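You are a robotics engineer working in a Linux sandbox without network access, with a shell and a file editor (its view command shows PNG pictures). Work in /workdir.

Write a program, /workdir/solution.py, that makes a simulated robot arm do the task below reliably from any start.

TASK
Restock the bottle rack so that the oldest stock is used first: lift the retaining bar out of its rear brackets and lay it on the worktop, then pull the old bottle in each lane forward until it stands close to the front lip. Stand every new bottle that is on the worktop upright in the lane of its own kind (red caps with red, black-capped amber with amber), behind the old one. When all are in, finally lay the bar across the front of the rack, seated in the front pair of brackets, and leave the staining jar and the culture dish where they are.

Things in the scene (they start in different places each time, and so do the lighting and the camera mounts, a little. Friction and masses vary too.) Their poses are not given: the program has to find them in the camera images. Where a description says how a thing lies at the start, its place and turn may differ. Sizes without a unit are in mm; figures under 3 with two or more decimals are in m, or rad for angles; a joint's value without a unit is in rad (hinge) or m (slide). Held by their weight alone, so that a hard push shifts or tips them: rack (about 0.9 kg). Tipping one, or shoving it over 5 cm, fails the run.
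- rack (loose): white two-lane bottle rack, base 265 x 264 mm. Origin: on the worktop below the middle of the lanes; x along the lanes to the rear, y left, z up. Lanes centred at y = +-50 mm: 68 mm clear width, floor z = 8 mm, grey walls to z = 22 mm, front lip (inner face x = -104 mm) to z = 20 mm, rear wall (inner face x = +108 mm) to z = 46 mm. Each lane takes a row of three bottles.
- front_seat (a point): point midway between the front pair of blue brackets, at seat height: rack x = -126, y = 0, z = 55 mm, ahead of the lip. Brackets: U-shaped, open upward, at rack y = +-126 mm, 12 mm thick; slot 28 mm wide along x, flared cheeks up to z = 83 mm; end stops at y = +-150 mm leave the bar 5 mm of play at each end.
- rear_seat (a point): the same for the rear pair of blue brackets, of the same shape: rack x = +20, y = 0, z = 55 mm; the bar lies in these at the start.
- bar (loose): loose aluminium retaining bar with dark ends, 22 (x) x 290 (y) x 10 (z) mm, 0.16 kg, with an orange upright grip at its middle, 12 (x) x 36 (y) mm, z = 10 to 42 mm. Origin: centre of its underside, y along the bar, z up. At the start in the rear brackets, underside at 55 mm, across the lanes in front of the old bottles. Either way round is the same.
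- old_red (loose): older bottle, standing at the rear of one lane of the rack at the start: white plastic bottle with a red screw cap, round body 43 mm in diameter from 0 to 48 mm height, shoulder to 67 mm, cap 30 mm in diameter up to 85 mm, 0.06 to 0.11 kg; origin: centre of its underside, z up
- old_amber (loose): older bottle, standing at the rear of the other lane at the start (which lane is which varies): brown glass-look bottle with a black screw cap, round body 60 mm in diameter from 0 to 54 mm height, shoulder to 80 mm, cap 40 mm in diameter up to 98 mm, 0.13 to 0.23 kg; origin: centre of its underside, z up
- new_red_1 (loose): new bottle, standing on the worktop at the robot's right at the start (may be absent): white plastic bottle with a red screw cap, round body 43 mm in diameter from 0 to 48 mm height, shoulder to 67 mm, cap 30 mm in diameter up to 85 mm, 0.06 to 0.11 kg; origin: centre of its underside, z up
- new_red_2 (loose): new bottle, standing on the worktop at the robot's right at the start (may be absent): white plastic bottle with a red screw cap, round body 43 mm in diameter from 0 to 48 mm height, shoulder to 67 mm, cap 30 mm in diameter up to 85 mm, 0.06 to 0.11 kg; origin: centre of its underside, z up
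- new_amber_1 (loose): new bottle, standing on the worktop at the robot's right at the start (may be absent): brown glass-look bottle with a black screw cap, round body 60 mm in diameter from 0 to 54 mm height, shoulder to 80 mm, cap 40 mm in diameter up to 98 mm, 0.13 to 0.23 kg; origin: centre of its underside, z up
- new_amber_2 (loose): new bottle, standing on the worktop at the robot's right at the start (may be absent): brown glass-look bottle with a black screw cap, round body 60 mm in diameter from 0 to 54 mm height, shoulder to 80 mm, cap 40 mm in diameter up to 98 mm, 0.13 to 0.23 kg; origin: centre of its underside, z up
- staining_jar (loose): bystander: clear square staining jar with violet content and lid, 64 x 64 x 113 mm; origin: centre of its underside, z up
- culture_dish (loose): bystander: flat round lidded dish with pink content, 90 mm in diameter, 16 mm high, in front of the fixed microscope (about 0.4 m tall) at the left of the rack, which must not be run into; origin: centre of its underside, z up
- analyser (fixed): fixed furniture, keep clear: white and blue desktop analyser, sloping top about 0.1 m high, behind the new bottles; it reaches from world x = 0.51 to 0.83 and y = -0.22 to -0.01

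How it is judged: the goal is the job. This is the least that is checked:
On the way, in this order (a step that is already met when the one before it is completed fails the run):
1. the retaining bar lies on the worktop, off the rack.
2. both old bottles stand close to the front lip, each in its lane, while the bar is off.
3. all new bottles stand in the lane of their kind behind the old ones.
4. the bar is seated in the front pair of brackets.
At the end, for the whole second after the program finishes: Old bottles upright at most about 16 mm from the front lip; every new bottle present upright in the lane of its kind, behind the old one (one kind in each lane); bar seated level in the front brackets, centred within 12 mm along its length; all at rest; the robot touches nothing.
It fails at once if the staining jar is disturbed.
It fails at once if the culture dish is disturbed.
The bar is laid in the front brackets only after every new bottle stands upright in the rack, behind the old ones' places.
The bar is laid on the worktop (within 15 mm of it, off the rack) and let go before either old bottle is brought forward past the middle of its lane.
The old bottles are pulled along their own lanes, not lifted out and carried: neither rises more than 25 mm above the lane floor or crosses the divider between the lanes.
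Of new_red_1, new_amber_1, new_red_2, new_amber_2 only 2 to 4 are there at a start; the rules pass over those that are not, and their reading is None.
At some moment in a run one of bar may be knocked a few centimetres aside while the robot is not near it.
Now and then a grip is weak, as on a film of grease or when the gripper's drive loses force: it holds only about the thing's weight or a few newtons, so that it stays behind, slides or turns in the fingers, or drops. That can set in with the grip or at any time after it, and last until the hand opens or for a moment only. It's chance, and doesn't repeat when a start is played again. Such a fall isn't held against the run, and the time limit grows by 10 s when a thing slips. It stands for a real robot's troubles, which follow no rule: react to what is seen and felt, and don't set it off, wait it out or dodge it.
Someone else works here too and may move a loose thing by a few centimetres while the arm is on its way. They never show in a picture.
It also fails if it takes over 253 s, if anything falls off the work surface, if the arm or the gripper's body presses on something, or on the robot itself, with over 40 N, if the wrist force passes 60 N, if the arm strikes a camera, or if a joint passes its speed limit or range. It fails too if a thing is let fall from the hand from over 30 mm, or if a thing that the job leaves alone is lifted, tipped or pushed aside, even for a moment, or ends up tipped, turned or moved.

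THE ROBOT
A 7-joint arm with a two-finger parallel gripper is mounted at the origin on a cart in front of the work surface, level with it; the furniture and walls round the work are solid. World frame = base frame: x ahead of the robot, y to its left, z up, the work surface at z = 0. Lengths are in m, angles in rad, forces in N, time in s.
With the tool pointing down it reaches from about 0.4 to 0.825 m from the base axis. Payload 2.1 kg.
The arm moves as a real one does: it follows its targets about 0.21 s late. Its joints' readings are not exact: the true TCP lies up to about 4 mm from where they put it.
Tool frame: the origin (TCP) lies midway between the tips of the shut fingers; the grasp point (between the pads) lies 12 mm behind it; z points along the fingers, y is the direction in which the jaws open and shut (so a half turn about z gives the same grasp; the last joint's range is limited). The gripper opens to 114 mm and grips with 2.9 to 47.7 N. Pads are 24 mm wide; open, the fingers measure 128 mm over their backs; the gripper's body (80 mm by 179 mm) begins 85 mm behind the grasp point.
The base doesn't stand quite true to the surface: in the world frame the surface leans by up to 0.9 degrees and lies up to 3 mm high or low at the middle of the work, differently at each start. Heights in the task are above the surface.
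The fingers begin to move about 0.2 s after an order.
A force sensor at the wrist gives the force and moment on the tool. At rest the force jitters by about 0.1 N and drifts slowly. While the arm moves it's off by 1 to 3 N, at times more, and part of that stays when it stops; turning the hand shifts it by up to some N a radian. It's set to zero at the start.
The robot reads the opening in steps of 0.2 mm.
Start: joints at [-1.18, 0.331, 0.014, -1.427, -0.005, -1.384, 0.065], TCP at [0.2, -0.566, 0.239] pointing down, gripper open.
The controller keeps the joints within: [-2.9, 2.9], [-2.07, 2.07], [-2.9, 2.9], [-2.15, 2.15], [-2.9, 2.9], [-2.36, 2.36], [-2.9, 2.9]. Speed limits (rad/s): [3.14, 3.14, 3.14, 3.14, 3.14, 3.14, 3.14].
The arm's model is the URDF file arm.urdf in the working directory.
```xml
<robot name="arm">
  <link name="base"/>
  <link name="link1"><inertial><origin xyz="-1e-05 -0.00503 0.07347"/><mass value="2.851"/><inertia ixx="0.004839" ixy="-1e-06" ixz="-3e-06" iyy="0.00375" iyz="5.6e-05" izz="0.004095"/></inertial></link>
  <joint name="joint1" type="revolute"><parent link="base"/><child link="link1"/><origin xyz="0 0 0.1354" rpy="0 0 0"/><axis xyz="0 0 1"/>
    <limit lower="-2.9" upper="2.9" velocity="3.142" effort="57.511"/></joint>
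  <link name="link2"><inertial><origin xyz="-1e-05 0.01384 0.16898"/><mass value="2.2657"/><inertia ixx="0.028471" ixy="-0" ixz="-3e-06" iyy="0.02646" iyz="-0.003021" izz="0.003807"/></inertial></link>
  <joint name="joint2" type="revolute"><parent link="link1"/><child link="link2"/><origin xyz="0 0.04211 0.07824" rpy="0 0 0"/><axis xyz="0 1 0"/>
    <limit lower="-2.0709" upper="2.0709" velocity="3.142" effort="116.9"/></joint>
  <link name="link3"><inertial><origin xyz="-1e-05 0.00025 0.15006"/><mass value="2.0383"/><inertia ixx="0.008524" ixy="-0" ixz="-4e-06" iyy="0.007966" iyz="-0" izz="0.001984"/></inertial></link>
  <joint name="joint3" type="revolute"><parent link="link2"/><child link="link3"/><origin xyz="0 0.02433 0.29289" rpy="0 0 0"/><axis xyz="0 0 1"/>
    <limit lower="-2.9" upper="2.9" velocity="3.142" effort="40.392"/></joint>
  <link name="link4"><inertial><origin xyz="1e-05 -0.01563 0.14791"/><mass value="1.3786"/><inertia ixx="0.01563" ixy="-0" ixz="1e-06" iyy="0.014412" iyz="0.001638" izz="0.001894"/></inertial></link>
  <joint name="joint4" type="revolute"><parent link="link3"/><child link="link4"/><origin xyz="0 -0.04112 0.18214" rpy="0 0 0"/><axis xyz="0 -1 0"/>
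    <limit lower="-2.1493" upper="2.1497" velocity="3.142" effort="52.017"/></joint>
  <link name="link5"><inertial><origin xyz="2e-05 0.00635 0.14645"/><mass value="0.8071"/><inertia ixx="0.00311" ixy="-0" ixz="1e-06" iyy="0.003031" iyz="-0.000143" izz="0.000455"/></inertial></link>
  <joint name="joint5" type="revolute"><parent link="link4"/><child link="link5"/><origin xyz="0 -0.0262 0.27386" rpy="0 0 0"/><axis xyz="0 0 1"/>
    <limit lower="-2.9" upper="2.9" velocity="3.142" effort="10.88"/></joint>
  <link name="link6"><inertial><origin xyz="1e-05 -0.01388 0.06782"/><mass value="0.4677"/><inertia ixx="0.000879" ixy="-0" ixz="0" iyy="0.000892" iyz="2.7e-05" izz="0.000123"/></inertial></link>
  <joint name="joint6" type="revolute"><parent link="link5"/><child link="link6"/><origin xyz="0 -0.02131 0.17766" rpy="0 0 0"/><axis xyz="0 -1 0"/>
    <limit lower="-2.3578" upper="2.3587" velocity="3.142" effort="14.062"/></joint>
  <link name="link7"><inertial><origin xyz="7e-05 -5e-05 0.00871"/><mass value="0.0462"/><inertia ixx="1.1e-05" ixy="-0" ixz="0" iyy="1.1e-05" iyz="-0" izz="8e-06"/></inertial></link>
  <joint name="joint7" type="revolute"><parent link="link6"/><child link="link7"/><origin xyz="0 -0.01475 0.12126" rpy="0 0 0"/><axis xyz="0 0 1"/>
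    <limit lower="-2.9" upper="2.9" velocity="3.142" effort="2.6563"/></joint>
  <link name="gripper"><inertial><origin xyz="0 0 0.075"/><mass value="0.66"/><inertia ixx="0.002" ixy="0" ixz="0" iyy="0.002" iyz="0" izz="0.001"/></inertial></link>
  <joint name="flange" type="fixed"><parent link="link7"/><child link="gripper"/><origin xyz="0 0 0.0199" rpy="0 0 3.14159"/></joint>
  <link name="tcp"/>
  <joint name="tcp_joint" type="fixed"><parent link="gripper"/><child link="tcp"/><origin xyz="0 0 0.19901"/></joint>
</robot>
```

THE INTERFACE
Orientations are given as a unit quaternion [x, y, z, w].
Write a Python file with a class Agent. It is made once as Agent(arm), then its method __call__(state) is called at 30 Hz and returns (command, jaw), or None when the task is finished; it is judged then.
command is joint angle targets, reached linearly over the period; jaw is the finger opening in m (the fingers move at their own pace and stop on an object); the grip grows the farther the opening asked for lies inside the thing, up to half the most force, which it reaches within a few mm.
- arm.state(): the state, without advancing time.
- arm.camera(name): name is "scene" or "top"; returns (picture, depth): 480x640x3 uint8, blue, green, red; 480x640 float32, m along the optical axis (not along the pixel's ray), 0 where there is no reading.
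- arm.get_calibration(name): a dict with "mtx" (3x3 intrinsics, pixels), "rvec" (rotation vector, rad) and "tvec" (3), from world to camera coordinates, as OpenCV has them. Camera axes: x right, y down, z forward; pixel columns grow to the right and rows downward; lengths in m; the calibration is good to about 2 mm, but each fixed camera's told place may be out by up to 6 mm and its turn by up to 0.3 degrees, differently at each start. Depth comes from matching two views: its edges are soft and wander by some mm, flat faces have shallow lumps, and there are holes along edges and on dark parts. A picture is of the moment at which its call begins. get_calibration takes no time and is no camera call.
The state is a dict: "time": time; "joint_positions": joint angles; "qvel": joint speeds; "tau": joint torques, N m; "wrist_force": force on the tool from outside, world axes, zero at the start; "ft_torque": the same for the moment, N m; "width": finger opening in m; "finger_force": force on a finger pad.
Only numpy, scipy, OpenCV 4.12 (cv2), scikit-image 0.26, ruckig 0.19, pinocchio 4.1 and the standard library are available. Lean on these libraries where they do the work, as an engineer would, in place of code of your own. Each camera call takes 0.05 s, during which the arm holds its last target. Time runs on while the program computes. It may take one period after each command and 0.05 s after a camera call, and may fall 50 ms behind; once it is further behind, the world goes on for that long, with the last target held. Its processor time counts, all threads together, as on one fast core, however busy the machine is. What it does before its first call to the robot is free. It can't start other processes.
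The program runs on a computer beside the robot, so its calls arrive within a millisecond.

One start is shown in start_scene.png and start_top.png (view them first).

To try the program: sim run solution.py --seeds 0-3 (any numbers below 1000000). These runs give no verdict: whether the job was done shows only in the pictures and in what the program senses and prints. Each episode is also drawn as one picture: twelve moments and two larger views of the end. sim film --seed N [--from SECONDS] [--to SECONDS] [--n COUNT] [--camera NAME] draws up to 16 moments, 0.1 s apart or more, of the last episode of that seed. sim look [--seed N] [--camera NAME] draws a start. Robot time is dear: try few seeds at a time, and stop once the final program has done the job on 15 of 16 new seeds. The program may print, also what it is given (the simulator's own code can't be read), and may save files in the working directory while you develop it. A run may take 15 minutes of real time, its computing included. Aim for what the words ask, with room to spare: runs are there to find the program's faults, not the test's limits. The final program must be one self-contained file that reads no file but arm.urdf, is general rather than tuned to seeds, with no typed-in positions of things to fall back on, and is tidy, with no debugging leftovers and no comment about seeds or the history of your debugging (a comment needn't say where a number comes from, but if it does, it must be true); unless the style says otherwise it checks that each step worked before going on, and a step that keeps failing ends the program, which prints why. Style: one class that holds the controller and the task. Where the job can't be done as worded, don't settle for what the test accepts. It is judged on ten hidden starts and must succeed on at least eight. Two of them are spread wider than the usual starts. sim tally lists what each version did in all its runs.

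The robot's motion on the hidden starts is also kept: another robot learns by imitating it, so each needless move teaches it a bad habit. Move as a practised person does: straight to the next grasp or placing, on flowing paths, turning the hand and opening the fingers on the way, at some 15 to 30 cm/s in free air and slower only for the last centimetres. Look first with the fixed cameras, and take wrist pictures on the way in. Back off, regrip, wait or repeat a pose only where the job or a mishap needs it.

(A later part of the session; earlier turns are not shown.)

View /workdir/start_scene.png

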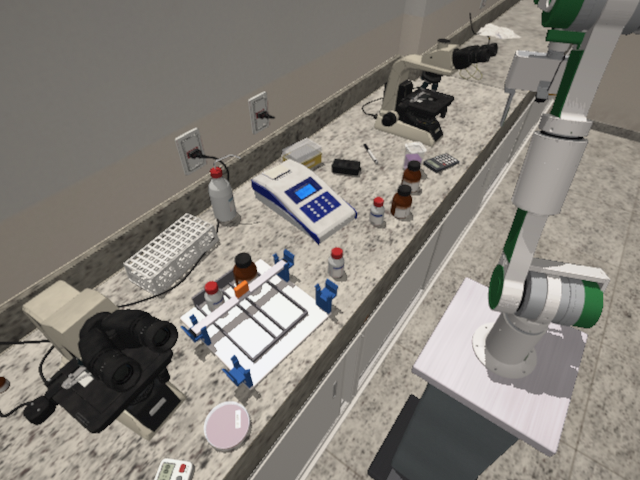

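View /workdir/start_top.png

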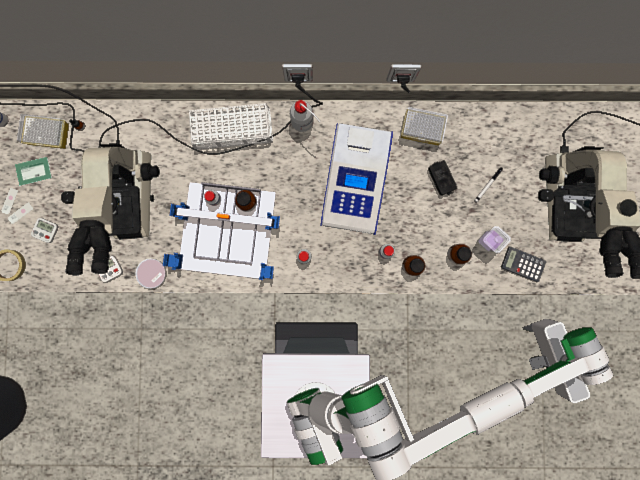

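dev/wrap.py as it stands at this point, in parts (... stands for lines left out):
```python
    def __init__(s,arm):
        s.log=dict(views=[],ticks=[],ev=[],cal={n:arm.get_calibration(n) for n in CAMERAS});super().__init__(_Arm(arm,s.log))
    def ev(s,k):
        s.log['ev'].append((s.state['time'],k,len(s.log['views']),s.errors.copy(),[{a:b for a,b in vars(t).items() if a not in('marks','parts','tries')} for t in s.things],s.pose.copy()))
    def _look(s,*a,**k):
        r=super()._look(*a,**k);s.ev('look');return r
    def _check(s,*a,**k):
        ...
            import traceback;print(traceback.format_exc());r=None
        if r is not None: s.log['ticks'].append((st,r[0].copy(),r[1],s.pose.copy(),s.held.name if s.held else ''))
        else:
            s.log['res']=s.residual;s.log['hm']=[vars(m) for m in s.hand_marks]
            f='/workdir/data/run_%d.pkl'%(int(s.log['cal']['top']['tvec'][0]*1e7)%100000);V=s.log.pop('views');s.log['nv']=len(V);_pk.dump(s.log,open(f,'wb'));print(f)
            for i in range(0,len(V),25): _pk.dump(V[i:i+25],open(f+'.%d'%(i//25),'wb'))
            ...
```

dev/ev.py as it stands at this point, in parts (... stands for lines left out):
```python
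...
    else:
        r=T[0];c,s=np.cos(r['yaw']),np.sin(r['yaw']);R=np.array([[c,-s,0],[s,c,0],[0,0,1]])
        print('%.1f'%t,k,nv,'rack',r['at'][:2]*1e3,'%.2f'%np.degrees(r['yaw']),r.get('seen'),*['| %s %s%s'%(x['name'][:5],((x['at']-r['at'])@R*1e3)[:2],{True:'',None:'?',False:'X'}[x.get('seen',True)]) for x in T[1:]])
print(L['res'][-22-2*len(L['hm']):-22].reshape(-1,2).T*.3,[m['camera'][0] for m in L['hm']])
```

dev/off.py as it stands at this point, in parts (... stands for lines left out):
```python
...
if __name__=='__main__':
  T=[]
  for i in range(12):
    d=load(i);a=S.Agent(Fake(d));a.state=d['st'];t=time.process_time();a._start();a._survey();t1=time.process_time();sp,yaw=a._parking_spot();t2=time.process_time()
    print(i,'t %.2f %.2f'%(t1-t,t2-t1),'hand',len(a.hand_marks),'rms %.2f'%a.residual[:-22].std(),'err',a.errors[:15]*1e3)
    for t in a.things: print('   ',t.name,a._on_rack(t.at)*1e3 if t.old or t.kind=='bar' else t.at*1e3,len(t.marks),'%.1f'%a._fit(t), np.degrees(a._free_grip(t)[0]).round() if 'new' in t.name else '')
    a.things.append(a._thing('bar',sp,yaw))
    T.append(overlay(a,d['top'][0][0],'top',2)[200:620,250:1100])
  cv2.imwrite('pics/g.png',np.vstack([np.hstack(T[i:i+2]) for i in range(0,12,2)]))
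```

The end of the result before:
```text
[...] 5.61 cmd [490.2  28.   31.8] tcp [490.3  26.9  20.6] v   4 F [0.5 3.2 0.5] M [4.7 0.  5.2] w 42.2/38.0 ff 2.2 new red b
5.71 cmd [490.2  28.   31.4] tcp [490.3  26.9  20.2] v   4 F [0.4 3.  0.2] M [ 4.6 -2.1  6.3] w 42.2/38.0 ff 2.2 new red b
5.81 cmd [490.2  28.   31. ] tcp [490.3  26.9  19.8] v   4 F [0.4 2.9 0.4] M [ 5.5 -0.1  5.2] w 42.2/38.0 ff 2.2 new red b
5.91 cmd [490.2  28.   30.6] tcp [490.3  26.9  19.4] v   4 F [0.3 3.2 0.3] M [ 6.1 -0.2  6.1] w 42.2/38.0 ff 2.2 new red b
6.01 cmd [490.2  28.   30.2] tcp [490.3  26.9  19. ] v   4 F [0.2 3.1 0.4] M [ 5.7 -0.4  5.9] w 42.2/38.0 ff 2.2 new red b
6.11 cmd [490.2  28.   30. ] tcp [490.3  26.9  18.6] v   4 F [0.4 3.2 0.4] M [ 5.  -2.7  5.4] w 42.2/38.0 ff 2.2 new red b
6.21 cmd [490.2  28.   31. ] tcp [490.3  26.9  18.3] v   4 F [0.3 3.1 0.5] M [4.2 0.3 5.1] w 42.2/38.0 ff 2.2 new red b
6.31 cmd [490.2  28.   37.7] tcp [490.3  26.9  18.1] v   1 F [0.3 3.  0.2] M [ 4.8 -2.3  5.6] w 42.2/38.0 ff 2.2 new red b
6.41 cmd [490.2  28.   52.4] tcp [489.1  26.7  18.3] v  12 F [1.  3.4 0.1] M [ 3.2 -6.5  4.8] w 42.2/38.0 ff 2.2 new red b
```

```bash
cd /workdir; cat > dev/exp1.py <<'E'
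_L=Agent
class Agent(_L):
    def _restock(s):
        s._start();s._survey()
        new=sorted([b for b in s.bottles if not b.old],key=lambda b:-b.at[1])
        for i,b in enumerate(new):
          try:
            yaw,play=s._free_grip(b);yield from s._pick(b,yaw,0.,play)
            if i in(0,2):
                s._aim_lift(b.grip+.02);yield from s._until(s._arrived);s._aim_lift(b.grip+.001);yield from s._until(s._arrived)
                s._aim_lift(b.grip-.008,.006)
                while not s._arrived() and s.state['wrist_force'][2]<42:
                    yield
                print('press',s.state['time'],s.state['wrist_force'],s.pose[2]-b.grip,s.state['finger_force'])
            yield from s._rise(TALLEST+b.grip)
            goal=np.r_[s._from_rack(0.0,[-.05,.05,0,-.05][i],0),s.rack.yaw,0];s._aim_level(goal)
            d=[.1,.27,.40,.52][i]
            yield from s._until(lambda:s._to_go()<d)
          except Mishap as e: print(i,e)
          s.held=None;s.jaw=b.width+.003;b.lost=True
          yield from s._wait(.4);s._aim_level(s.pose.copy());yield from s._wait(.6)
          s._aim_lift(.25);s._aim_level(np.r_[.29,0,0,0,0]);yield from s._until(s._arrived);yield from s._wait(.3);s._look()
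E
bash dev/go.sh 11 dev/exp1.py
```

```text
seed 11: ran (38.91 s, 0.57 s of it while the program computed)
  peaks (forces smoothed over 0.04 s; joint_speed as a share of its limit): {'wrist_N': 37.78, 'joint_speed': 0.25}; upsets: ['bar knocked at 27.2 s']
  printed:
    press 6.625 [-9.7  4.2 36.8] -0.007999999999999986 24.08178812535425
    press 25.2667 [-3.8  2.9 27.4] -0.007999999999999997 23.898676174721913
    /workdir/data/run_31363.pkl
       bar [21.8  4.8 55. ] True 
       new red bottle [  -1.1 -639.7    0. ] False LOST
       new red bottle [  32.4 -504.5    0. ] False LOST
       old red bottle [73.2 50.4  8. ] True 
       new amber bottle [ -53.7 -461.3    0. ] False LOST
       new amber bottle [ -74.4 -339.6    0. ] False LOST
       old amber bottle [ 72.3 -49.8   8. ] True 
seed 11 drawn, picture: /workdir/pics/film_21_11.png
1 run
```

```bash
cd /workdir; cp data/run_31363.pkl data/run_drop.pkl; for f in data/run_31363.pkl.*; do cp $f ${f/31363/drop}; done; python3 dev/tr.py drop 5 7 3; cat > dev/v.py <<'E'
from cal import *
L=run('drop');F=Rep(L);a=S.Agent(F);a.state=L['views'][0][1];a._start();a._survey();a.errors=L['ev'][-1][3];a._apply_calibration()
rows=[]
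for e in [e for e in L['ev'] if e[1]=='look' and e[5][0]<.3]:
    F.i=e[2]-2;V=[a._view(n) for n in S.CAMERAS];h=a._map_clutter(V[0]);w=np.s_[150:310,150:520];print(e[2])
    z=cv2.applyColorMap(np.clip((h+.01)/.12*255,0,255).astype(np.uint8),cv2.COLORMAP_TURBO)
    rows.append(np.hstack([cv2.resize(x,None,fx=2,fy=2) for x in(V[0].picture[w],z[w])]+[cv2.resize(V[1].picture[170:370,170:450],(448,320))]))
cv2.imwrite('pics/g.png',np.vstack(rows))
E
python3 dev/v.py
```

View /workdir/pics/g.png

```text
5.06 cmd [419.8 -77.4  41. ] tcp [422.7 -77.8  35.3] v   0 F [ 1.5 -0.6 -1.7] M [ -0.7 -18.2  -0.4] w 58.0/55.0 ff 23.8 new amber
5.16 cmd [419.8 -77.4  40.4] tcp [420.1 -77.5  30.7] v  53 F [ 0.9  0.5 -2.2] M [0.4 1.1 1.4] w 58.0/55.0 ff 23.8 new amber
5.26 cmd [419.8 -77.4  39.8] tcp [418.5 -77.4  28.2] v  30 F [ 0.9 -0.1 -1.7] M [1.3 0.6 0.4] w 58.0/55.0 ff 23.8 new amber
5.36 cmd [419.8 -77.4  39.2] tcp [418.6 -77.4  26.7] v  14 F [ 0.7  0.2 -2.2] M [ 0.5 -2.   0.4] w 58.0/55.0 ff 23.8 new amber
5.46 cmd [419.8 -77.4  38.6] tcp [419.  -77.5  26. ] v   8 F [0.5 0.4 1.3] M [ 5.3 -0.2 -1. ] w 58.0/55.0 ff 23.8 new amber
5.56 cmd [419.8 -77.4  38. ] tcp [419.  -77.4  26. ] v   1 F [-0.1  0.5  6.6] M [ 9.5 14.5  0.3] w 58.0/55.0 ff 23.9 new amber
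5.66 cmd [419.8 -77.4  37.4] tcp [419.  -77.4  26. ] v   0 F [-1.3  0.8 10.9] M [14.7 41.2 -1.1] w 58.0/55.0 ff 23.9 new amber
5.76 cmd [419.8 -77.4  36.8] tcp [419.  -77.4  25.9] v   0 F [-2.2  0.8 14.5] M [24.5 61.6  1. ] w 58.0/55.0 ff 23.9 new amber
5.86 cmd [419.8 -77.4  36.2] tcp [419.  -77.4  25.9] v   0 F [-3.1  1.  18.3] M [29.3 82.5 -0.3] w 58.0/55.0 ff 24.0 new amber
5.96 cmd [419.8 -77.4  35.6] tcp [419.  -77.4  25.9] v   0 F [-3.8  1.4 21.3] M [42.1 95.6  0.1] w 58.0/55.0 ff 24.0 new amber
6.06 cmd [419.8 -77.4  35. ] tcp [419.  -77.4  25.8] v   0 F [-4.8  2.1 25.4] M [ 54.6 117.2   0.3] w 58.0/55.0 ff 24.0 new amber
6.16 cmd [419.8 -77.4  34.4] tcp [419.  -77.4  25.8] v   0 F [-5.8  2.4 28.9] M [ 61.6 135.6   2.1] w 58.0/55.0 ff 24.0 new amber
6.26 cmd [419.8 -77.4  33.8] tcp [419.  -77.4  25.7] v   0 F [-6.7  2.8 32.7] M [ 72.5 155.8   0.6] w 58.0/55.0 ff 24.1 new amber
6.36 cmd [419.8 -77.4  33.2] tcp [419.  -77.4  25.7] v   0 F [-7.7  3.2 35.9] M [ 83.9 173.    0.7] w 58.0/55.0 ff 24.1 new amber
6.46 cmd [419.8 -77.4  32.6] tcp [419.  -77.5  25.7] v   0 F [-8.4  3.5 35.9] M [ 86.2 188.   -0.8] w 58.0/55.0 ff 24.1 new amber
6.56 cmd [419.8 -77.4  32. ] tcp [419.  -77.5  25.7] v   0 F [-9.1  3.9 36.3] M [ 92.3 204.1   0.7] w 58.0/55.0 ff 24.1 new amber
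6.66 cmd [419.8 -77.4  32.3] tcp [419.  -77.5  25.7] v   0 F [-9.7  4.1 36.6] M [ 95.2 217.3   1.9] w 58.0/55.0 ff 24.1 new amber
6.76 cmd [419.8 -77.4  36.6] tcp [419.  -77.5  25.7] v   0 F [-9.8  4.3 36.3] M [ 97.5 217.    1.5] w 58.0/55.0 ff 24.1 new amber
6.86 cmd [419.8 -77.4  48.6] tcp [419.  -77.5  25.7] v   0 F [-9.5  4.  35.5] M [ 96.7 212.5   0.3] w 58.0/55.0 ff 24.1 new amber
6.96 cmd [419.8 -77.4  67.8] tcp [419.3 -77.4  26. ] v   3 F [-1.1 -0.3  7. ] M [-6.3 49.5  1.1] w 58.0/55.0 ff 23.9 new amber
11
16
21
26
```

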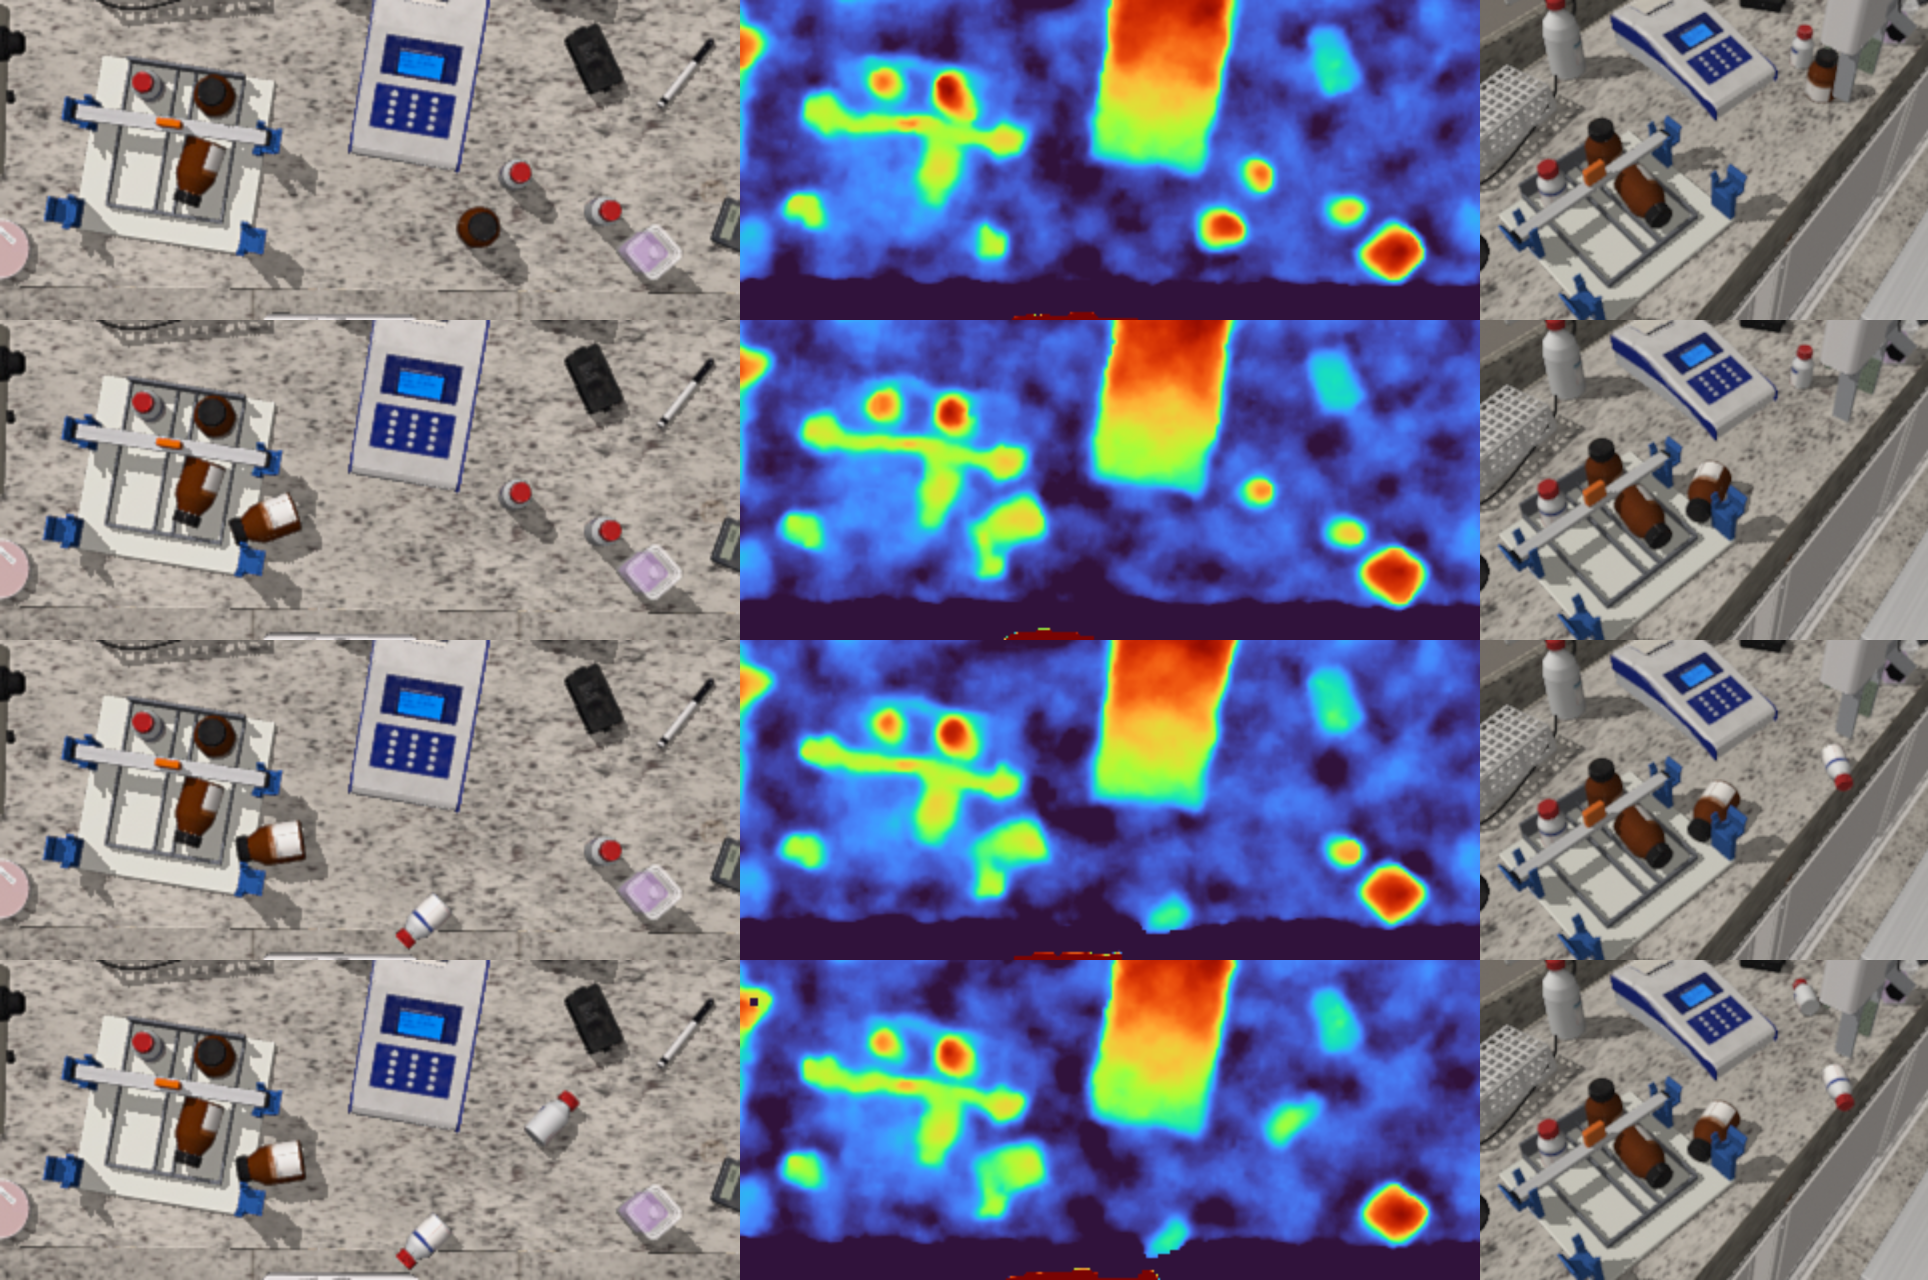

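```bash
cd /workdir; cat > solution.py <<'E'
"""Restock the bottle rack: bar off, old bottles forward, new bottles behind them, bar on in front.

Things are found by matching their silhouettes in the two fixed cameras.  The same pictures show the
hand, which ties the cameras and the worktop to the arm.  All planning is done in the worktop frame
(the base frame, levelled to the surface).  A hand pose is (x, y, z, yaw, lean) of the grasp point:
at yaw 0 the jaws work along y, and lean turns the hand about that direction.  A thing has an origin
`at`, a yaw and a lean in the same sense; the bar's length is its own x.
"""
from itertools import product

import cv2
import numpy as np
import pinocchio as pin
import ruckig
from scipy import ndimage
from scipy.optimize import differential_evolution, least_squares
from scipy.spatial.transform import Rotation

cv2.setNumThreads(1)


class Record:
    """A bag of named values."""

    def __init__(self, **values):
        vars(self).update(values)


class Mishap(Exception):
    """A step went wrong and may be tried again."""


class Failure(Exception):
    """The job cannot be finished."""


def box(xs, ys, zs):
    return np.array(list(product(xs, ys, zs)), float)


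def lathe(*rings):
    """Points of a solid of revolution, from (radius, height) pairs."""
    a = np.linspace(0, 2 * np.pi, 20, endpoint=False)
    return np.vstack([np.c_[r * np.cos(a), r * np.sin(a), np.full(a.size, z)] for r, z in rings])


def bracket(x, side):
    solids = [box((-.019, .019), (.120, .132), (.008, .055)), box((-.017, .017), (.120, .154), (.052, .055)),
              np.vstack([box((-.016, .016), (.150, .154), [.055]), box((-.016, .016), (.154, .157), [.082])])]
    solids += [np.vstack([box((s * .014, s * .019), (.120, .132), [.055]),
                          box((s * .019, s * .023), (.120, .132), [.083])]) for s in (1, -1)]
    return [s * (1, side, 1) + (x, 0, 0) for s in solids]


def round_skin(colour, *rings):
    """Points on a bottle's side, with their outward directions."""
    return colour, lathe(*rings), lathe(*[(1, 0)] * len(rings))


def flat_skin(colour, points, normal):
    return colour, points, np.tile(normal, (len(points), 1))


def turn(yaw, lean=0.):
    cy, sy, cl, sl = np.cos(yaw), np.sin(yaw), np.cos(lean), np.sin(lean)
    return np.array([[cy * cl, -sy, cy * sl], [sy * cl, cy, sy * sl], [-sl, 0, cl]])


def wrap(angle, period=np.pi):
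    return (angle + period / 2) % period - period / 2


PERIOD = 1 / 30
CAMERAS = ("top", "scene")
TRIES = 6

# The rack, in its own frame
FLOOR, WALL_TOP, LIP, REAR_WALL, LANE_Y, LANE_HALF = .008, .022, -.104, .108, .050, .034
FRONT_SEAT, REAR_SEAT, SEAT_Z = -.126, .020, .055
RACK_X, BASE_HALF, RACK_HALF = (-.150, .120), .132, .158
LIP_GAP, ROW_PITCH = .005, .070

# Each kind: convex solids by colour, points on its skin by colour, and the width and height it is gripped at
KINDS = {
    "rack": Record(parts=[("blue", bracket(x, s)) for x in (FRONT_SEAT, REAR_SEAT) for s in (1, -1)]
                   + [("wall", [box((REAR_WALL, .113), (-.088, .088), (FLOOR, .046))])]),
    "bar": Record(width=.012, grip=.030, height=.042, colour="orange",
                  parts=[("orange", [box((-.018, .018), (-.006, .006), (.010, .042))]),
                         ("metal", [box((x, x + .058), (-.011, .011), (0, .010)) for x in np.arange(5) * .058 - .145])],
                  skin=[flat_skin("orange", box(np.linspace(-.017, .017, 9), (-.005, 0, .005), [.042]), (0, 0, 1)),
                        flat_skin("pale", box(np.r_[-.135:-.03:9j, .03:.135:9j], (-.009, 0, .009), [.010]), (0, 0, 1))]
                  + [flat_skin("orange", box(np.linspace(-.017, .017, 5), [s * .006], (.012, .026, .040)), (0, s, 0))
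                     for s in (1, -1)]),
    "red": Record(width=.043, grip=.036, height=.085, colour="red",
                  parts=[("red", [lathe((.015, .068), (.015, .085))]),
                         ("pale", [lathe((.0215, 0), (.0215, .048), (.013, .067))])],
                  skin=[round_skin("red", (.015, .070), (.015, .076), (.015, .083)),
                        flat_skin("red", lathe((.011, .085)), (0, 0, 1)),
                        round_skin("pale", (.0215, .002), (.0215, .015), (.0215, .030), (.0215, .046), (.017, .058))]),
    "amber": Record(width=.060, grip=.040, height=.098, colour="dark",
                    parts=[("dark", [lathe((.020, .080), (.020, .098)),
                                     lathe((.030, .046), (.030, .056), (.026, .069), (.017, .080))]),
                           ("label", [lathe((.030, 0), (.030, .046))])],
                    skin=[round_skin("dark", (.030, .050), (.028, .062), (.023, .073), (.020, .085), (.020, .096)),
                          flat_skin("dark", lathe((.015, .098)), (0, 0, 1)),
                          round_skin("label", (.030, .002), (.030, .018), (.030, .035))]),
}
# The colours that are matched, each with the parts of other things that can be confused with it
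MATCHED = {"blue": ("metal",), "orange": (), "red": (), "dark": ("dark", "label", "blue", "wall")}

# The hand, in the tool frame
PAD_BACK, WRIST_BACK = .012, .328
RIM = np.array([.021, .087, -.201])  # half sizes and place of the bright rim round the body's top face
BODY = [box((-.025, .025), (-.092, .092), (-.200, -.097)), box((-.062, -.020), (-.020, .020), (-.125, -.082))]
HULL = np.vstack([box((-.025, 0, .025), np.linspace(-.09, .09, 10), [-.097]), BODY[0], BODY[1],
                  lathe((.10, -.34))[::2]])
BALL = np.array([p / np.linalg.norm(p) for p in box(*[(-1, 0, 1)] * 3) if p.any()])
DOWN = np.diag([1., -1., -1.])
SHOULDER, ARM_SPAN = np.array([0, 0, .2136]), (.452, .905)
LEVEL = [0, 1, 3, 4]  # the part of a pose that is not height

# Motion and touch
SPEED, RISE_SPEED, PULL_SPEED, LANDING_SPEED, FEELING_SPEED, TURN_SPEED = .28, .22, .16, .04, .018, 1.7
TALLEST, HEADROOM = .113, .028  # the staining jar is the tallest thing the hand passes over
LOOKOUT = np.array([.29, 0, .25, 0, 0])  # drawn back so far, the arm hides none of the worktop from above
SQUEEZE, JAW_PLAYS = .007, (.024, .016, .010)
FIRM_GRIP, BUMP, TOUCH = 18., 9., 5.

# Plan view of the bench between the microscopes, indexed [x, y]
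CELL = .004
GRID = np.stack(np.meshgrid(np.arange(.28, .94, CELL), np.arange(-.68, .58, CELL), indexing="ij"), -1)

# Spread of the calibration errors: two cameras (turn, shift), worktop (lean, height), joint offsets
SPREAD = np.r_[[.002] * 3, [.0035] * 3, [.002] * 3, [.0035] * 3, .004, .004, .0025, [.0018] * 7]
PIXEL_NOISE = .3


class Agent:
    def __init__(self, arm):
        self.arm = arm
        self.model = pin.buildModelFromUrdf("arm.urdf")
        self.data = self.model.createData()
        self.tcp = self.model.getFrameId("tcp")
        self.level, self.lift = self._axes(4), self._axes(1)
        self.told = {name: arm.get_calibration(name) for name in CAMERAS}
        self.errors, self.expected_errors = np.zeros(SPREAD.size), np.zeros(SPREAD.size)
        self.things, self.landmarks, self.hand_marks = [], [], []
        self.clutter = np.zeros((0, 3))
        self.held = None
        self._apply_calibration()
        self.script = self._restock()

    def __call__(self, state):
        self.state = state
        try:
            next(self.script)
        except StopIteration:
            return None
        except Failure as why:
            print(f"Stopped: {why}.")
            return None
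        return self._advance(), self.jaw

    # ------------------------------------------------------------------ the task

    def _restock(self):
        self._survey()
        self.q, self.jaw = np.array(self.state["joint_positions"], float), self.state["width"]
        self.applied_errors = self.errors.copy()
        self._halt()
        tries = {}
        while True:
            if self._next_job() is None:
                yield from self._back_off()
                if self._next_job() is None:
                    print("Done: the rack is restocked and the bar is seated in front.")
                    return
            self.job = step, thing = self._next_job()
            tries[self.job] = tries.get(self.job, 0) + 1
            if tries[self.job] > TRIES:
                raise Failure(f"the step '{step.__name__.strip('_')}' keeps failing for the {thing.name}")
            try:
                yield from step(thing)
            except Mishap as why:
                print(f"{self.state['time']:.1f} s, {thing.name}: {why}")
                yield from self._back_off()

    def _next_job(self):
        """The first thing that is not yet where it belongs, and the step that takes it there."""
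        lost = [t for t in self.things if t.lost]
        fallen = [b for b in self.bottles if b.lean]
        old = [b for b in self.bottles if b.old and not self._at_front(b)]
        new = [b for b in self.bottles if not b.old and not self._stocked(b)]
        if lost:
            return self._search, max(lost, key=lambda t: t.old)
        if (old or new or fallen) and not self._parked():
            return self._park, self.bar
        if fallen:
            return self._stand_up, fallen[0]
        if old:
            return self._pull_forward, min(old, key=lambda b: np.linalg.norm(b.at[:2] - self.pose[:2]))
        if new:
            bottle = min(new, key=lambda b: np.linalg.norm(b.at[:2] - self.rack.at[:2]))
            in_the_way = [b for b in self.bottles if b.kind == bottle.kind and not b.old and b not in new]
            return self._stock, in_the_way[0] if in_the_way and self._slot(bottle) is None else bottle
        if not self._seated(FRONT_SEAT):
            return self._seat, self.bar
        return None

    def _park(self, bar):
        spot, yaw = self._parking_spot()
        yield from self._pick(bar, *self._plan_grip(bar, [bar.yaw], spot, yaw))
        yield from self._place(bar, lambda: (spot, self._hand_yaw(yaw, spot)))

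    def _pull_forward(self, bottle):
        def front():
            return self._from_rack(LIP + LIP_GAP + bottle.width / 2, self.lanes[bottle.kind], FLOOR)

        if not self._in_lane(bottle):
            raise Failure(f"the {bottle.name} has left its lane and may not be carried back")
        yield from self._pick(bottle, *self._plan_grip(bottle, [self.rack.yaw], front(), self.rack.yaw))
        goal = self._holding(front(), self.goal[3])
        self._aim_lift(goal[2] + .002, LANDING_SPEED)
        self._aim_level(goal, PULL_SPEED)
        if not (yield from self._until(lambda: self._to_go() < .004 or self.weakened, BUMP)):
            raise Mishap("it caught on something")
        if self.weakened:
            self._brake()
        self._aim_lift(goal[2], LANDING_SPEED)
        yield from self._until(self._arrived)
        yield from self._release(bottle)

    def _stock(self, bottle):
        def place():
            slot = self._slot(bottle)
            if slot is None:
                raise Failure(f"there is no room in its lane for the {bottle.name}")
            return slot, self._hand_yaw(self.rack.yaw, slot)

        yaws = self.rack.yaw + np.radians([0] if self._over_lanes(bottle.at) else np.arange(-90, 90, 15))
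        yield from self._pick(bottle, *self._plan_grip(bottle, yaws, place()[0], self.rack.yaw))
        yield from self._place(bottle, place)

    def _seat(self, bar):
        def place():
            seat = self._from_rack(FRONT_SEAT, 0, SEAT_Z)
            return seat, self._hand_yaw(self.rack.yaw + np.pi / 2, seat)

        yield from self._pick(bar, *self._plan_grip(bar, [bar.yaw], *place()))
        yield from self._place(bar, place)

    def _stand_up(self, bottle):
        """Right a fallen bottle on free worktop, or first lay it there if it lies too awkwardly for that."""
        if bottle.old:
            raise Failure(f"the {bottle.name} has fallen over and may not be lifted out")
        pose, play = self._plan_fallen_grip(bottle)
        tilt = bottle.lean * np.cos(pose[3] - bottle.yaw) - pose[4]
        lean = 0. if abs(tilt) < 1. else np.copysign(np.pi / 2, tilt)
        spot, yaw = self._free_spot(bottle, pose, lean - tilt, lean)
        yield from self._pick(bottle, pose, play)
        yield from self._place(bottle, lambda: (spot, yaw), lean)
        bottle.lost = bool(lean)

    def _search(self, thing):
        """Draw the arm back and look for a thing anywhere on the bench, lying any way."""
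        yield from self._rise(TALLEST + PAD_BACK)
        self._aim_lift(LOOKOUT[2])
        self._aim_level(LOOKOUT + (0, np.clip(self.pose[1], -.1, .1), 0, self._hand_yaw(0, LOOKOUT), 0))
        yield from self._until(self._arrived)
        yield from self._wait(.3)
        if not self._register(thing, self._look()):
            yield from self._wait(.5)
            raise Mishap("it is nowhere to be seen on the bench")

    def _back_off(self):
        """Let go, lift the hand clear and see how things stand."""
        self._brake()
        if self.held or self.jaw < self.state["width"]:
            self.held, self.jaw = None, self.jaw + SQUEEZE + JAW_PLAYS[1]
            yield from self._wait(.15)
        self._aim_lift(max(self.pose[2], TALLEST + PAD_BACK + 2 * HEADROOM))
        yield from self._until(self._arrived)
        yield from self._wait(.2)
        self._look(insist=self.job[1])

    # ------------------------------------------------------------------ where things belong

    def _on_rack(self, point):
        return (point - self.rack.at) @ turn(self.rack.yaw)

    def _from_rack(self, x, y, z):
        return self.rack.at + turn(self.rack.yaw) @ (x, y, z)

    def _over_rack(self, point):
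        x, y, _ = self._on_rack(point)
        return RACK_X[0] < x < RACK_X[1] and abs(y) < BASE_HALF

    def _over_lanes(self, point):
        x, y, _ = self._on_rack(point)
        return LIP < x < REAR_WALL and abs(y) < LANE_Y + LANE_HALF

    def _in_lane(self, bottle):
        _, y, z = self._on_rack(bottle.at)
        return (self._over_lanes(bottle.at) and not bottle.lean and z < FLOOR + .004
                and abs(y - self.lanes[bottle.kind]) < LANE_HALF + .006 - bottle.width / 2)

    def _at_front(self, bottle):
        return self._in_lane(bottle) and self._on_rack(bottle.at)[0] - bottle.width / 2 - LIP < .013

    def _stocked(self, bottle):
        return self._in_lane(bottle) and self._on_rack(bottle.at)[0] > LIP + 1.2 * bottle.width

    def _seated(self, seat):
        x, y, z = self._on_rack(self.bar.at)
        return abs(x - seat) < .007 and abs(y) < .010 and abs(z - SEAT_Z) < .004 and not self.bar.lean

    def _parked(self):
        spine = self._placed(self.bar, box(np.linspace(-.145, .145, 9), [0], [0]))
        return spine[:, 2].max() < .005 and not any(map(self._over_rack, spine))

    def _slot(self, bottle):
        """The foremost free place for a new bottle behind the old one, or None."""
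        row = [self._on_rack(b.at)[0] for b in self.bottles
               if b is not bottle and b.kind == bottle.kind and self._in_lane(b)] or [LIP + bottle.width / 2]
        last = REAR_WALL - bottle.width / 2
        places = np.arange(min(row), last, .0005)
        gaps = np.minimum(np.abs(places[:, None] - row).min(1) - bottle.width, last - places)
        gaps = np.minimum(gaps, ROW_PITCH - bottle.width)
        if gaps.max(initial=0) < .003:
            return None
        return self._from_rack(places[gaps.argmax()], self.lanes[bottle.kind], FLOOR)

    # ------------------------------------------------------------------ picking and placing

    def _pick(self, thing, pose, play):
        """Travel to a thing, following what is seen of it on the way, and grip it."""
        offset, twist = pose[:3] - thing.at, pose[3] - thing.yaw

        def goal():
            return np.r_[thing.at + offset, pose[3] + wrap(thing.yaw + twist - pose[3]), pose[4]]

        yield from self._rise(TALLEST + PAD_BACK)
        self.jaw, self.play = thing.width + play, play
        self._aim_level(goal())
        if len(self.hand_marks) < 4:
            for distance in np.arange(self._to_go() - .25, .12, -.2):
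                yield from self._until(lambda: self._to_go() < distance)
                yield from self._sight_hand()
                self._aim_level(goal())
        yield from self._until(lambda: self._to_go() < .035)
        if self._glance(thing) is False:
            raise Mishap("it is no longer where it was")
        self._aim_level(goal())
        yield from self._until(lambda: self._to_go() < .012 and abs(self.state["width"] - self.jaw) < .012)
        if not (yield from self._descend(goal()[2], .05 if thing.rough else 0, FEELING_SPEED, BUMP)):
            raise Mishap("the fingers met something on the way down")
        yield from self._grip(thing)

    def _grip(self, thing):
        """Close the fingers, using the moment to check the rest of the scene."""
        self.jaw = thing.width - SQUEEZE
        deadline = self.state["time"] + 1.2
        yield from self._wait(.12)
        self._look(but=thing)
        if self._next_job() and self._next_job()[0] != self.job[0]:
            raise Mishap("something else needs seeing to first")
        yield from self._until(lambda: self.state["time"] > deadline or
                               self.state["finger_force"] > 1 and self.state["width"] < thing.width + .002)
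        if not -.004 < self.state["width"] - thing.width < .003:
            raise Mishap("the fingers did not close on it")
        self.held, self.weakened, self.gripped_at = thing, False, self.state["time"]
        self.in_hand = (thing.at - self.pose[:3]) @ turn(*self.pose[3:]) * (1, 0, 1)
        self.tilt_in_hand = thing.lean * np.cos(self.pose[3] - thing.yaw) - self.pose[4]

    def _holding(self, spot, yaw, lean=0.):
        """The hand pose that puts the held thing at a spot."""
        lean -= self.tilt_in_hand
        return np.r_[spot - turn(yaw, lean) @ self.in_hand, yaw, lean]

    def _place(self, thing, place, lean=0.):
        """Lift the held thing, carry it to place() = (spot, hand yaw) and set it down."""
        yield from self._lift_off(thing)
        self._aim_level(self._holding(*place(), lean))
        if self._over_rack(place()[0]):
            yield from self._until(lambda: self._to_go() < .035)
            self._glance(self.rack)
        goal = self._holding(*place(), lean)
        self._aim_level(goal)
        yield from self._until(lambda: self._to_go() < .010)
        if thing.rough or self.weakened:  # how low it hangs in the fingers is not known: feel for the surface
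            yield from self._descend(goal[2] - .006, .036 if self.weakened else .022, FEELING_SPEED, TOUCH)
        else:
            yield from self._descend(goal[2] + .0005, .012, LANDING_SPEED, BUMP)
        if self.pose[2] > goal[2] + .03:
            self._aim_lift(TALLEST + HEADROOM + thing.grip)
            yield from self._until(self._arrived)
            spot, yaw = self._parking_spot() if thing is self.bar else self._free_spot(thing, self.pose, goal[4], lean)
            print(f"{self.state['time']:.1f} s, {thing.name}: its place is blocked, so it is set aside")
            yield from self._place(thing, lambda: (spot, self._hand_yaw(yaw, spot)), lean)
        else:
            yield from self._release(thing)
            thing.at[2] = place()[0][2]

    def _lift_off(self, thing):
        """Raise the held thing to travelling height; if the grip gives way, put it back and grip afresh."""
        ground, clear = self.pose[2], TALLEST + max(thing.grip, .6 * thing.height * bool(thing.lean))
        for _ in range(TRIES):
            self._aim_lift(max(clear, ground) + HEADROOM)
            yield from self._until(lambda: self.pose[2] > clear - .012 or self.weakened)
            if not self.weakened or ground > clear:
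                return
            print(f"{self.state['time']:.1f} s, {thing.name}: the grip is weak, so it is renewed")
            self._aim_lift(ground, .1, sharp=True)
            yield from self._until(self._arrived, BUMP)
            yield from self._wait(.1)
            self.held, self.jaw = None, thing.width + self.play
            yield from self._until(lambda: self.state["width"] > thing.width + .003)
            self._aim_lift(ground, LANDING_SPEED)
            yield from self._until(self._arrived, BUMP)
            yield from self._grip(thing)
        raise Failure(f"the grip on the {thing.name} keeps giving way")

    def _release(self, thing):
        """Open the fingers, using the moment to check the rest of the scene."""
        yield from self._wait(.06)
        thing.at = np.r_[(self.pose[:3] + turn(*self.pose[3:]) @ self.in_hand)[:2], thing.at[2]]
        thing.yaw, thing.lean, thing.rough, thing.marks = self.pose[3], 0., False, []
        self.held, self.jaw = None, thing.width + JAW_PLAYS[0]
        yield from self._wait(.1)
        self._look(but=thing)
        yield from self._until(lambda: self.state["width"] > thing.width + .002)

    def _rise(self, clear):
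        """Head for the travelling height; sideways travel may begin when this returns."""
        self._aim_lift(clear + HEADROOM, .1 if self.pose[2] > clear + HEADROOM else RISE_SPEED)
        yield from self._until(lambda: self.pose[2] > clear - .012)

    def _descend(self, z, slow_stretch, slow_speed, force):
        """Go down to z, slowly over the last stretch; False if something was met before."""
        if slow_stretch:
            self._aim_lift(z + slow_stretch, arrive=-slow_speed)
            if not (yield from self._until(lambda: not self.lift.moving, BUMP)):
                return False
        self._aim_lift(z, slow_speed if slow_stretch else RISE_SPEED)
        return (yield from self._until(self._arrived, force))

    # ------------------------------------------------------------------ choosing grips and free places

    def _hand_yaw(self, yaw, at):
        """Of the equivalent hand turns, the nearest one that the last joint allows."""
        options = self.pose[3] + wrap(yaw - self.pose[3]) + np.array([0, np.pi, -np.pi])
        return min(options[np.abs(np.arctan2(at[1], at[0]) - options) < 2.65], key=lambda a: abs(a - self.pose[3]))

    @staticmethod
    def _reaches(pose):
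        wrist = pose[:3] + turn(*pose[3:])[:, 2] * WRIST_BACK
        return ARM_SPAN[0] < np.linalg.norm(wrist - SHOULDER) < ARM_SPAN[1]

    def _neighbours(self, thing, near, radius):
        """Points of the clutter round a place, without those of the thing itself."""
        points = self.clutter[np.linalg.norm(self.clutter[:, :2] - near[:2], axis=1) < radius]
        axis = box(np.linspace(-.02, .02, 5), [0], [.03]) if thing is self.bar else box([0], [0], np.arange(0, .1, .01))
        gaps = np.linalg.norm(points[:, None, :2] - self._placed(thing, axis)[:, :2], axis=2).min(1)
        return points[gaps > thing.width / 2 + (.012 if thing is self.bar or thing.lean else .020)]

    @staticmethod
    def _crowding(pose, opening, points):
        """How far the hand, coming down to a pose, intrudes into the margin round some points."""
        fingers = [box((-.012, .012), [s * (opening / 2 + t)], [z]) for s in (1, -1)
                   for t, z in ((0, 0), (.007, 0), (.010, -.04))]
        hand = (np.vstack([HULL, *fingers]) + (0, 0, PAD_BACK)) @ (turn(*pose[3:]) @ DOWN).T + pose[:3]
        apart = hand[:, None] - points[points[:, 2] > hand[:, 2].min() - .015]
        apart[..., 2] = np.maximum(apart[..., 2], 0)
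        return (np.maximum(1 - np.linalg.norm(apart, axis=2).min(1, initial=1) / .015, 0) ** 2).sum()

    def _plan_grip(self, thing, yaws, spot, spot_yaw):
        """The roomiest grip from above, with the least lean that reaches both the thing and its destination."""
        centre = self._placed(thing, np.array([0, 0, thing.grip]))
        points, options = self._neighbours(thing, centre, .16), []
        for yaw in (self._hand_yaw(yaw, centre) for yaw in yaws):
            tilt, twist = thing.lean * np.cos(yaw - thing.yaw), wrap(spot_yaw - yaw)
            for lean in sorted(np.linspace(-.4, .4, 41), key=abs):
                pose = np.r_[centre, yaw, tilt + lean]
                if self._reaches(pose) and self._reaches(np.r_[spot + (0, 0, thing.grip), yaw + twist, lean]):
                    options += [(self._crowding(pose, thing.width + play, points)
                                 + .2 * abs(twist) + 2 * abs(lean) - 50 * play, pose, play) for play in JAW_PLAYS]
                    break
        if not options:
            raise Failure(f"the {thing.name} or its destination is out of reach")
        return min(options, key=lambda option: option[0])[1:]

    def _plan_fallen_grip(self, bottle):
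        """A grip across a fallen bottle, leaning towards its cap if there is room, so that it can be stood up."""
        centre = self._placed(bottle, np.array([0, 0, bottle.grip - .004]))
        ground = WALL_TOP if self._over_rack(centre) else 0
        points, options = self._neighbours(bottle, centre, .40), []
        for tilt, flip in product(np.radians([45, 55, 35, 20, 70, 90, 110]), (-2, -1, 0, 1)):
            lean = (bottle.lean - tilt) * (-1) ** flip
            tips = PAD_BACK * np.cos(lean) + .012 * abs(np.sin(lean))
            pose = np.r_[centre[:2], max(centre[2], ground + tips + .003), bottle.yaw % (2 * np.pi) + flip * np.pi, lean]
            if abs(lean) < 1. and self._can_travel(self.pose, pose):
                preference = .5 * abs(tilt - np.pi / 4) + 2 * (tilt > 1) + .1 * abs(pose[3] - self.pose[3])
                options += [(self._crowding(pose, bottle.width + play, points) + preference - 60 * play, pose, play)
                            for play in JAW_PLAYS]
        if not options:
            raise Failure(f"the fallen {bottle.name} is out of reach")
        return min(options, key=lambda option: option[0])[1:]

    def _can_travel(self, start, end):
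        """Whether the arm can go over from one pose and down to another, clear of its limits and of tall things."""
        over = [np.r_[p[:2], TALLEST + HEADROOM + .05, p[3:]] for p in (self.pose, start, end)]
        tall, q = self.clutter[self.clutter[:, 2] > TALLEST + .02][::3], self.q
        for pose in *np.linspace(over[0], over[1], 8), *np.linspace(over[1], over[2], 8), end:
            if not self._reaches(pose):
                return False
            q = self._solve(pose, q)
            if (np.abs(q) > self.model.upperPositionLimit - .06).any() or q[5] > -.35:
                return False
        return not any(self._crowding(pose, .08, tall) for pose in np.linspace(over[1], over[2], 4))

    def _distance_from(self, points, mask=False):
        """Plan view of the distance to the nearest of some points or masked cells."""
        mask = np.zeros(GRID.shape[:2], bool) | mask
        mask[self._cells(points)] = True
        return ndimage.distance_transform_edt(~mask) * CELL

    def _rack_area(self, xs, half_width):
        area = box(np.arange(*xs, .002), np.arange(-half_width, half_width, .002), [0])
        return self._placed(self.rack, area)

    def _free_spot(self, bottle, start, hand_lean, lean):
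        """A bare place and a hand yaw for setting a bottle down, upright or lying ready to be stood up."""
        bar = self._placed(self.bar, box(np.linspace(-.145, .145, 60), [0], [0]))
        others = self._neighbours(bottle, bottle.at, 2.)
        room = self._distance_from(np.vstack([others, bar, self._rack_area(RACK_X, RACK_HALF)]), ~self.bare)[::5, ::5]
        spots, room = GRID[::5, ::5].reshape(-1, 2), room.ravel()
        cost = np.linalg.norm(spots - start[:2], axis=1) + np.linalg.norm(spots - self.rack.at[:2], axis=1)
        cost -= 15 * np.minimum(room, .07)
        upright = np.abs(np.linalg.norm(spots, axis=1) - .6) < .17
        for i in [i for i in cost.argsort() if room[i] > .04 and upright[i] and spots[i, 1] < self.rack.at[1]][:60]:
            centre = np.r_[spots[i], bottle.width / 2 if lean else bottle.grip]
            points = others[np.linalg.norm(others[:, :2] - spots[i], axis=1) < .40][::2]
            for twist in sorted(np.radians(np.arange(-180, 181, 30)), key=abs):
                poses = [np.r_[centre, start[3] + twist, a] for a in ([hand_lean, lean / 2] if lean else [hand_lean])]
                if all(self._can_travel(start, p) and self._crowding(p, bottle.width + JAW_PLAYS[0], points) < .05
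                       for p in poses):
                    return centre - turn(poses[0][3], lean) @ (0, 0, bottle.grip), poses[0][3]
        raise Failure(f"there is no free worktop on which to set the {bottle.name}")

    def _parking_spot(self):
        """A near stretch of bare worktop with room for the bar, even if it is knocked, and for the hand above it."""
        height = self.clutter[:, 2]
        low = self._distance_from(np.vstack([self.clutter, self._rack_area(RACK_X, RACK_HALF)]), ~self.bare)
        tall = self._distance_from(np.vstack([self.clutter[height > .092], self._rack_area((LIP, .095), .07)]))
        towering = self._distance_from(self.clutter[height > .14])
        spots = GRID[::2, ::2].reshape(-1, 2)
        spots = spots[(low[::2, ::2].ravel() > .015) & (np.abs(np.linalg.norm(spots, axis=1) - .61) < .16)]
        options = []
        for twist in np.radians(np.arange(-90, 90, 7.5)):
            across, along = turn(self.rack.yaw + twist)[:2, :2].T
            bar = self._cells(spots[:, None] + np.linspace(-.14, .14, 15)[:, None] * along)
            hand = self._cells(spots[:, None] + np.linspace(-.07, .07, 5)[:, None] * across)
            room = np.min([low[bar].min(1) - .011, tall[hand].min(1) - .02, towering[bar].min(1) - .08], axis=0)
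            score = np.minimum(room, .045) - .045 * np.linalg.norm(spots - self.rack.at[:2], axis=1) - .002 * abs(twist)
            i = score.argmax()
            options.append((score[i], room[i], *spots[i], self.rack.yaw + twist + np.pi / 2))
        _, room, x, y, yaw = max(options)
        if room < .005:
            raise Failure("there is no room on the worktop for the bar")
        return np.array([x, y, 0.]), yaw

    # ------------------------------------------------------------------ motion

    @staticmethod
    def _axes(count):
        axes = Record(generator=ruckig.Ruckig(count, PERIOD), now=ruckig.InputParameter(count),
                      next=ruckig.OutputParameter(count), moving=False)
        axes.now.synchronization = ruckig.Synchronization.Phase
        return axes

    def _halt(self):
        """Make the hand's present pose the commanded one."""
        tool = self._tool(self.state["joint_positions"])
        rotation, q = tool.rotation @ DOWN, self.state["joint_positions"]
        yaw = q[0] - q[6] + wrap(np.arctan2(-rotation[0, 1], rotation[1, 1]) - q[0] + q[6], 2 * np.pi)
        self.pose = np.r_[tool.act(np.array([0, 0, -PAD_BACK])), yaw, np.arctan2(-rotation[2, 0], rotation[2, 2])]
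        self.goal = self.pose.copy()
        for axes, position in (self.level, self.pose[LEVEL]), (self.lift, self.pose[[2]]):
            axes.now.current_position = position
            axes.now.current_velocity = axes.now.current_acceleration = 0 * position
            axes.moving = False

    def _brake(self):
        """Bring the sideways motion smoothly to rest."""
        if self.level.moving:
            velocity, goal = np.array(self.level.now.current_velocity), self.pose.copy()
            goal[LEVEL] += velocity * (.1 + np.linalg.norm(velocity[:2]) / 1.6)
            self._aim_level(goal)

    def _aim_level(self, goal, speed=SPEED):
        self.goal[LEVEL] = self.level.now.target_position = goal[LEVEL]
        way = np.abs(goal[:2] - self.pose[:2])
        share = np.maximum(way / (np.linalg.norm(way) + 1e-9), .3)
        leaning = max(abs(goal[4]), abs(self.pose[4])) > .4
        self.level.now.max_velocity = np.r_[speed * share, TURN_SPEED, .8] * (.6 if leaning else 1)
        self.level.now.max_acceleration = np.r_[.8 * share, 4., 2.]
        self.level.now.max_jerk = np.r_[5. * share, 25., 12.]
        self.level.moving = True

    def _aim_lift(self, z, speed=RISE_SPEED, arrive=0., sharp=False):
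        self.goal[2] = z
        now = self.lift.now
        now.target_position, now.target_velocity, now.max_velocity = [z], [arrive], [speed]
        now.max_acceleration, now.max_jerk = ([2.5], [50.]) if sharp else ([.8], [6.])
        self.lift.moving = True

    def _advance(self):
        """One period along the trajectory, as joint targets."""
        for axes, index in (self.level, LEVEL), (self.lift, [2]):
            if axes.moving:
                axes.moving = axes.generator.update(axes.now, axes.next) == ruckig.Result.Working
                axes.next.pass_to_input(axes.now)
                self.pose[index] = axes.next.new_position
        self.applied_errors += .2 * (self.errors - self.applied_errors)  # a new calibration takes hold gradually
        limit = self.model.upperPositionLimit - .015
        step = np.clip(self._solve(self.pose, self.q), -limit, limit) - self.q
        self.q = self.q + step / max(1., np.abs(step).max() / (2.5 * PERIOD))
        return self.q

    def _solve(self, pose, q):
        """Inverse kinematics from a nearby solution, with the elbow kept up."""
        rotation, offsets = turn(*pose[3:]) @ DOWN, self.applied_errors[15:]
        target = self._worktop(self.applied_errors) * pin.SE3(rotation, pose[:3] + rotation[:, 2] * PAD_BACK)
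        for _ in range(3):
            jacobian = pin.computeFrameJacobian(self.model, self.data, q + offsets, self.tcp, pin.LOCAL_WORLD_ALIGNED)
            tool = pin.updateFramePlacement(self.model, self.data, self.tcp)
            miss = np.r_[target.translation - tool.translation, pin.log3(target.rotation @ tool.rotation.T), -.02 * q[2]]
            q = q + np.linalg.solve(np.vstack([jacobian, np.eye(7)[2]]), miss)
        return q

    def _tool(self, q):
        pin.framesForwardKinematics(self.model, self.data, q + self.errors[15:])
        return self._worktop(self.errors).actInv(self.data.oMf[self.tcp])

    def _to_go(self):
        return np.linalg.norm(self.goal[:2] - self.pose[:2]) + np.abs(self.goal[3:] - self.pose[3:]) @ (.05, .15)

    def _arrived(self):
        return not (self.level.moving or self.lift.moving)

    def _until(self, done, force=np.inf):
        """Keep moving until done(), minding the grip; halts and returns False if the wrist feels the given force."""
        rest = np.array(self.state["wrist_force"])
        while not done():
            yield
            if self.held and self.state["time"] > self.gripped_at + .08:
                self.weakened |= self.state["finger_force"] < FIRM_GRIP
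                if self.state["width"] < self.held.width - SQUEEZE + .0015:
                    raise Mishap("it slipped from the fingers")
            if np.linalg.norm(self.state["wrist_force"] - rest) > force:
                self._halt()
                return False
        return True

    def _wait(self, seconds):
        end = self.state["time"] + seconds
        yield from self._until(lambda: self.state["time"] > end)

    # ------------------------------------------------------------------ calibration

    @staticmethod
    def _worktop(errors):
        """The worktop frame in the base frame."""
        rotation, middle = pin.exp3(np.r_[errors[12:14], 0]), np.array([.55, 0, 0])
        return pin.SE3(rotation, middle - rotation @ middle + (0, 0, errors[14]))

    def _projections(self, errors):
        """For each camera, the 3 x 4 matrix from the worktop frame to pixels."""
        worktop, projections = self._worktop(errors), {}
        for name, error in zip(CAMERAS, errors[:12].reshape(2, 6)):
            told = self.told[name]
            camera = pin.SE3(pin.exp3(np.ravel(told["rvec"])), np.ravel(told["tvec"]))
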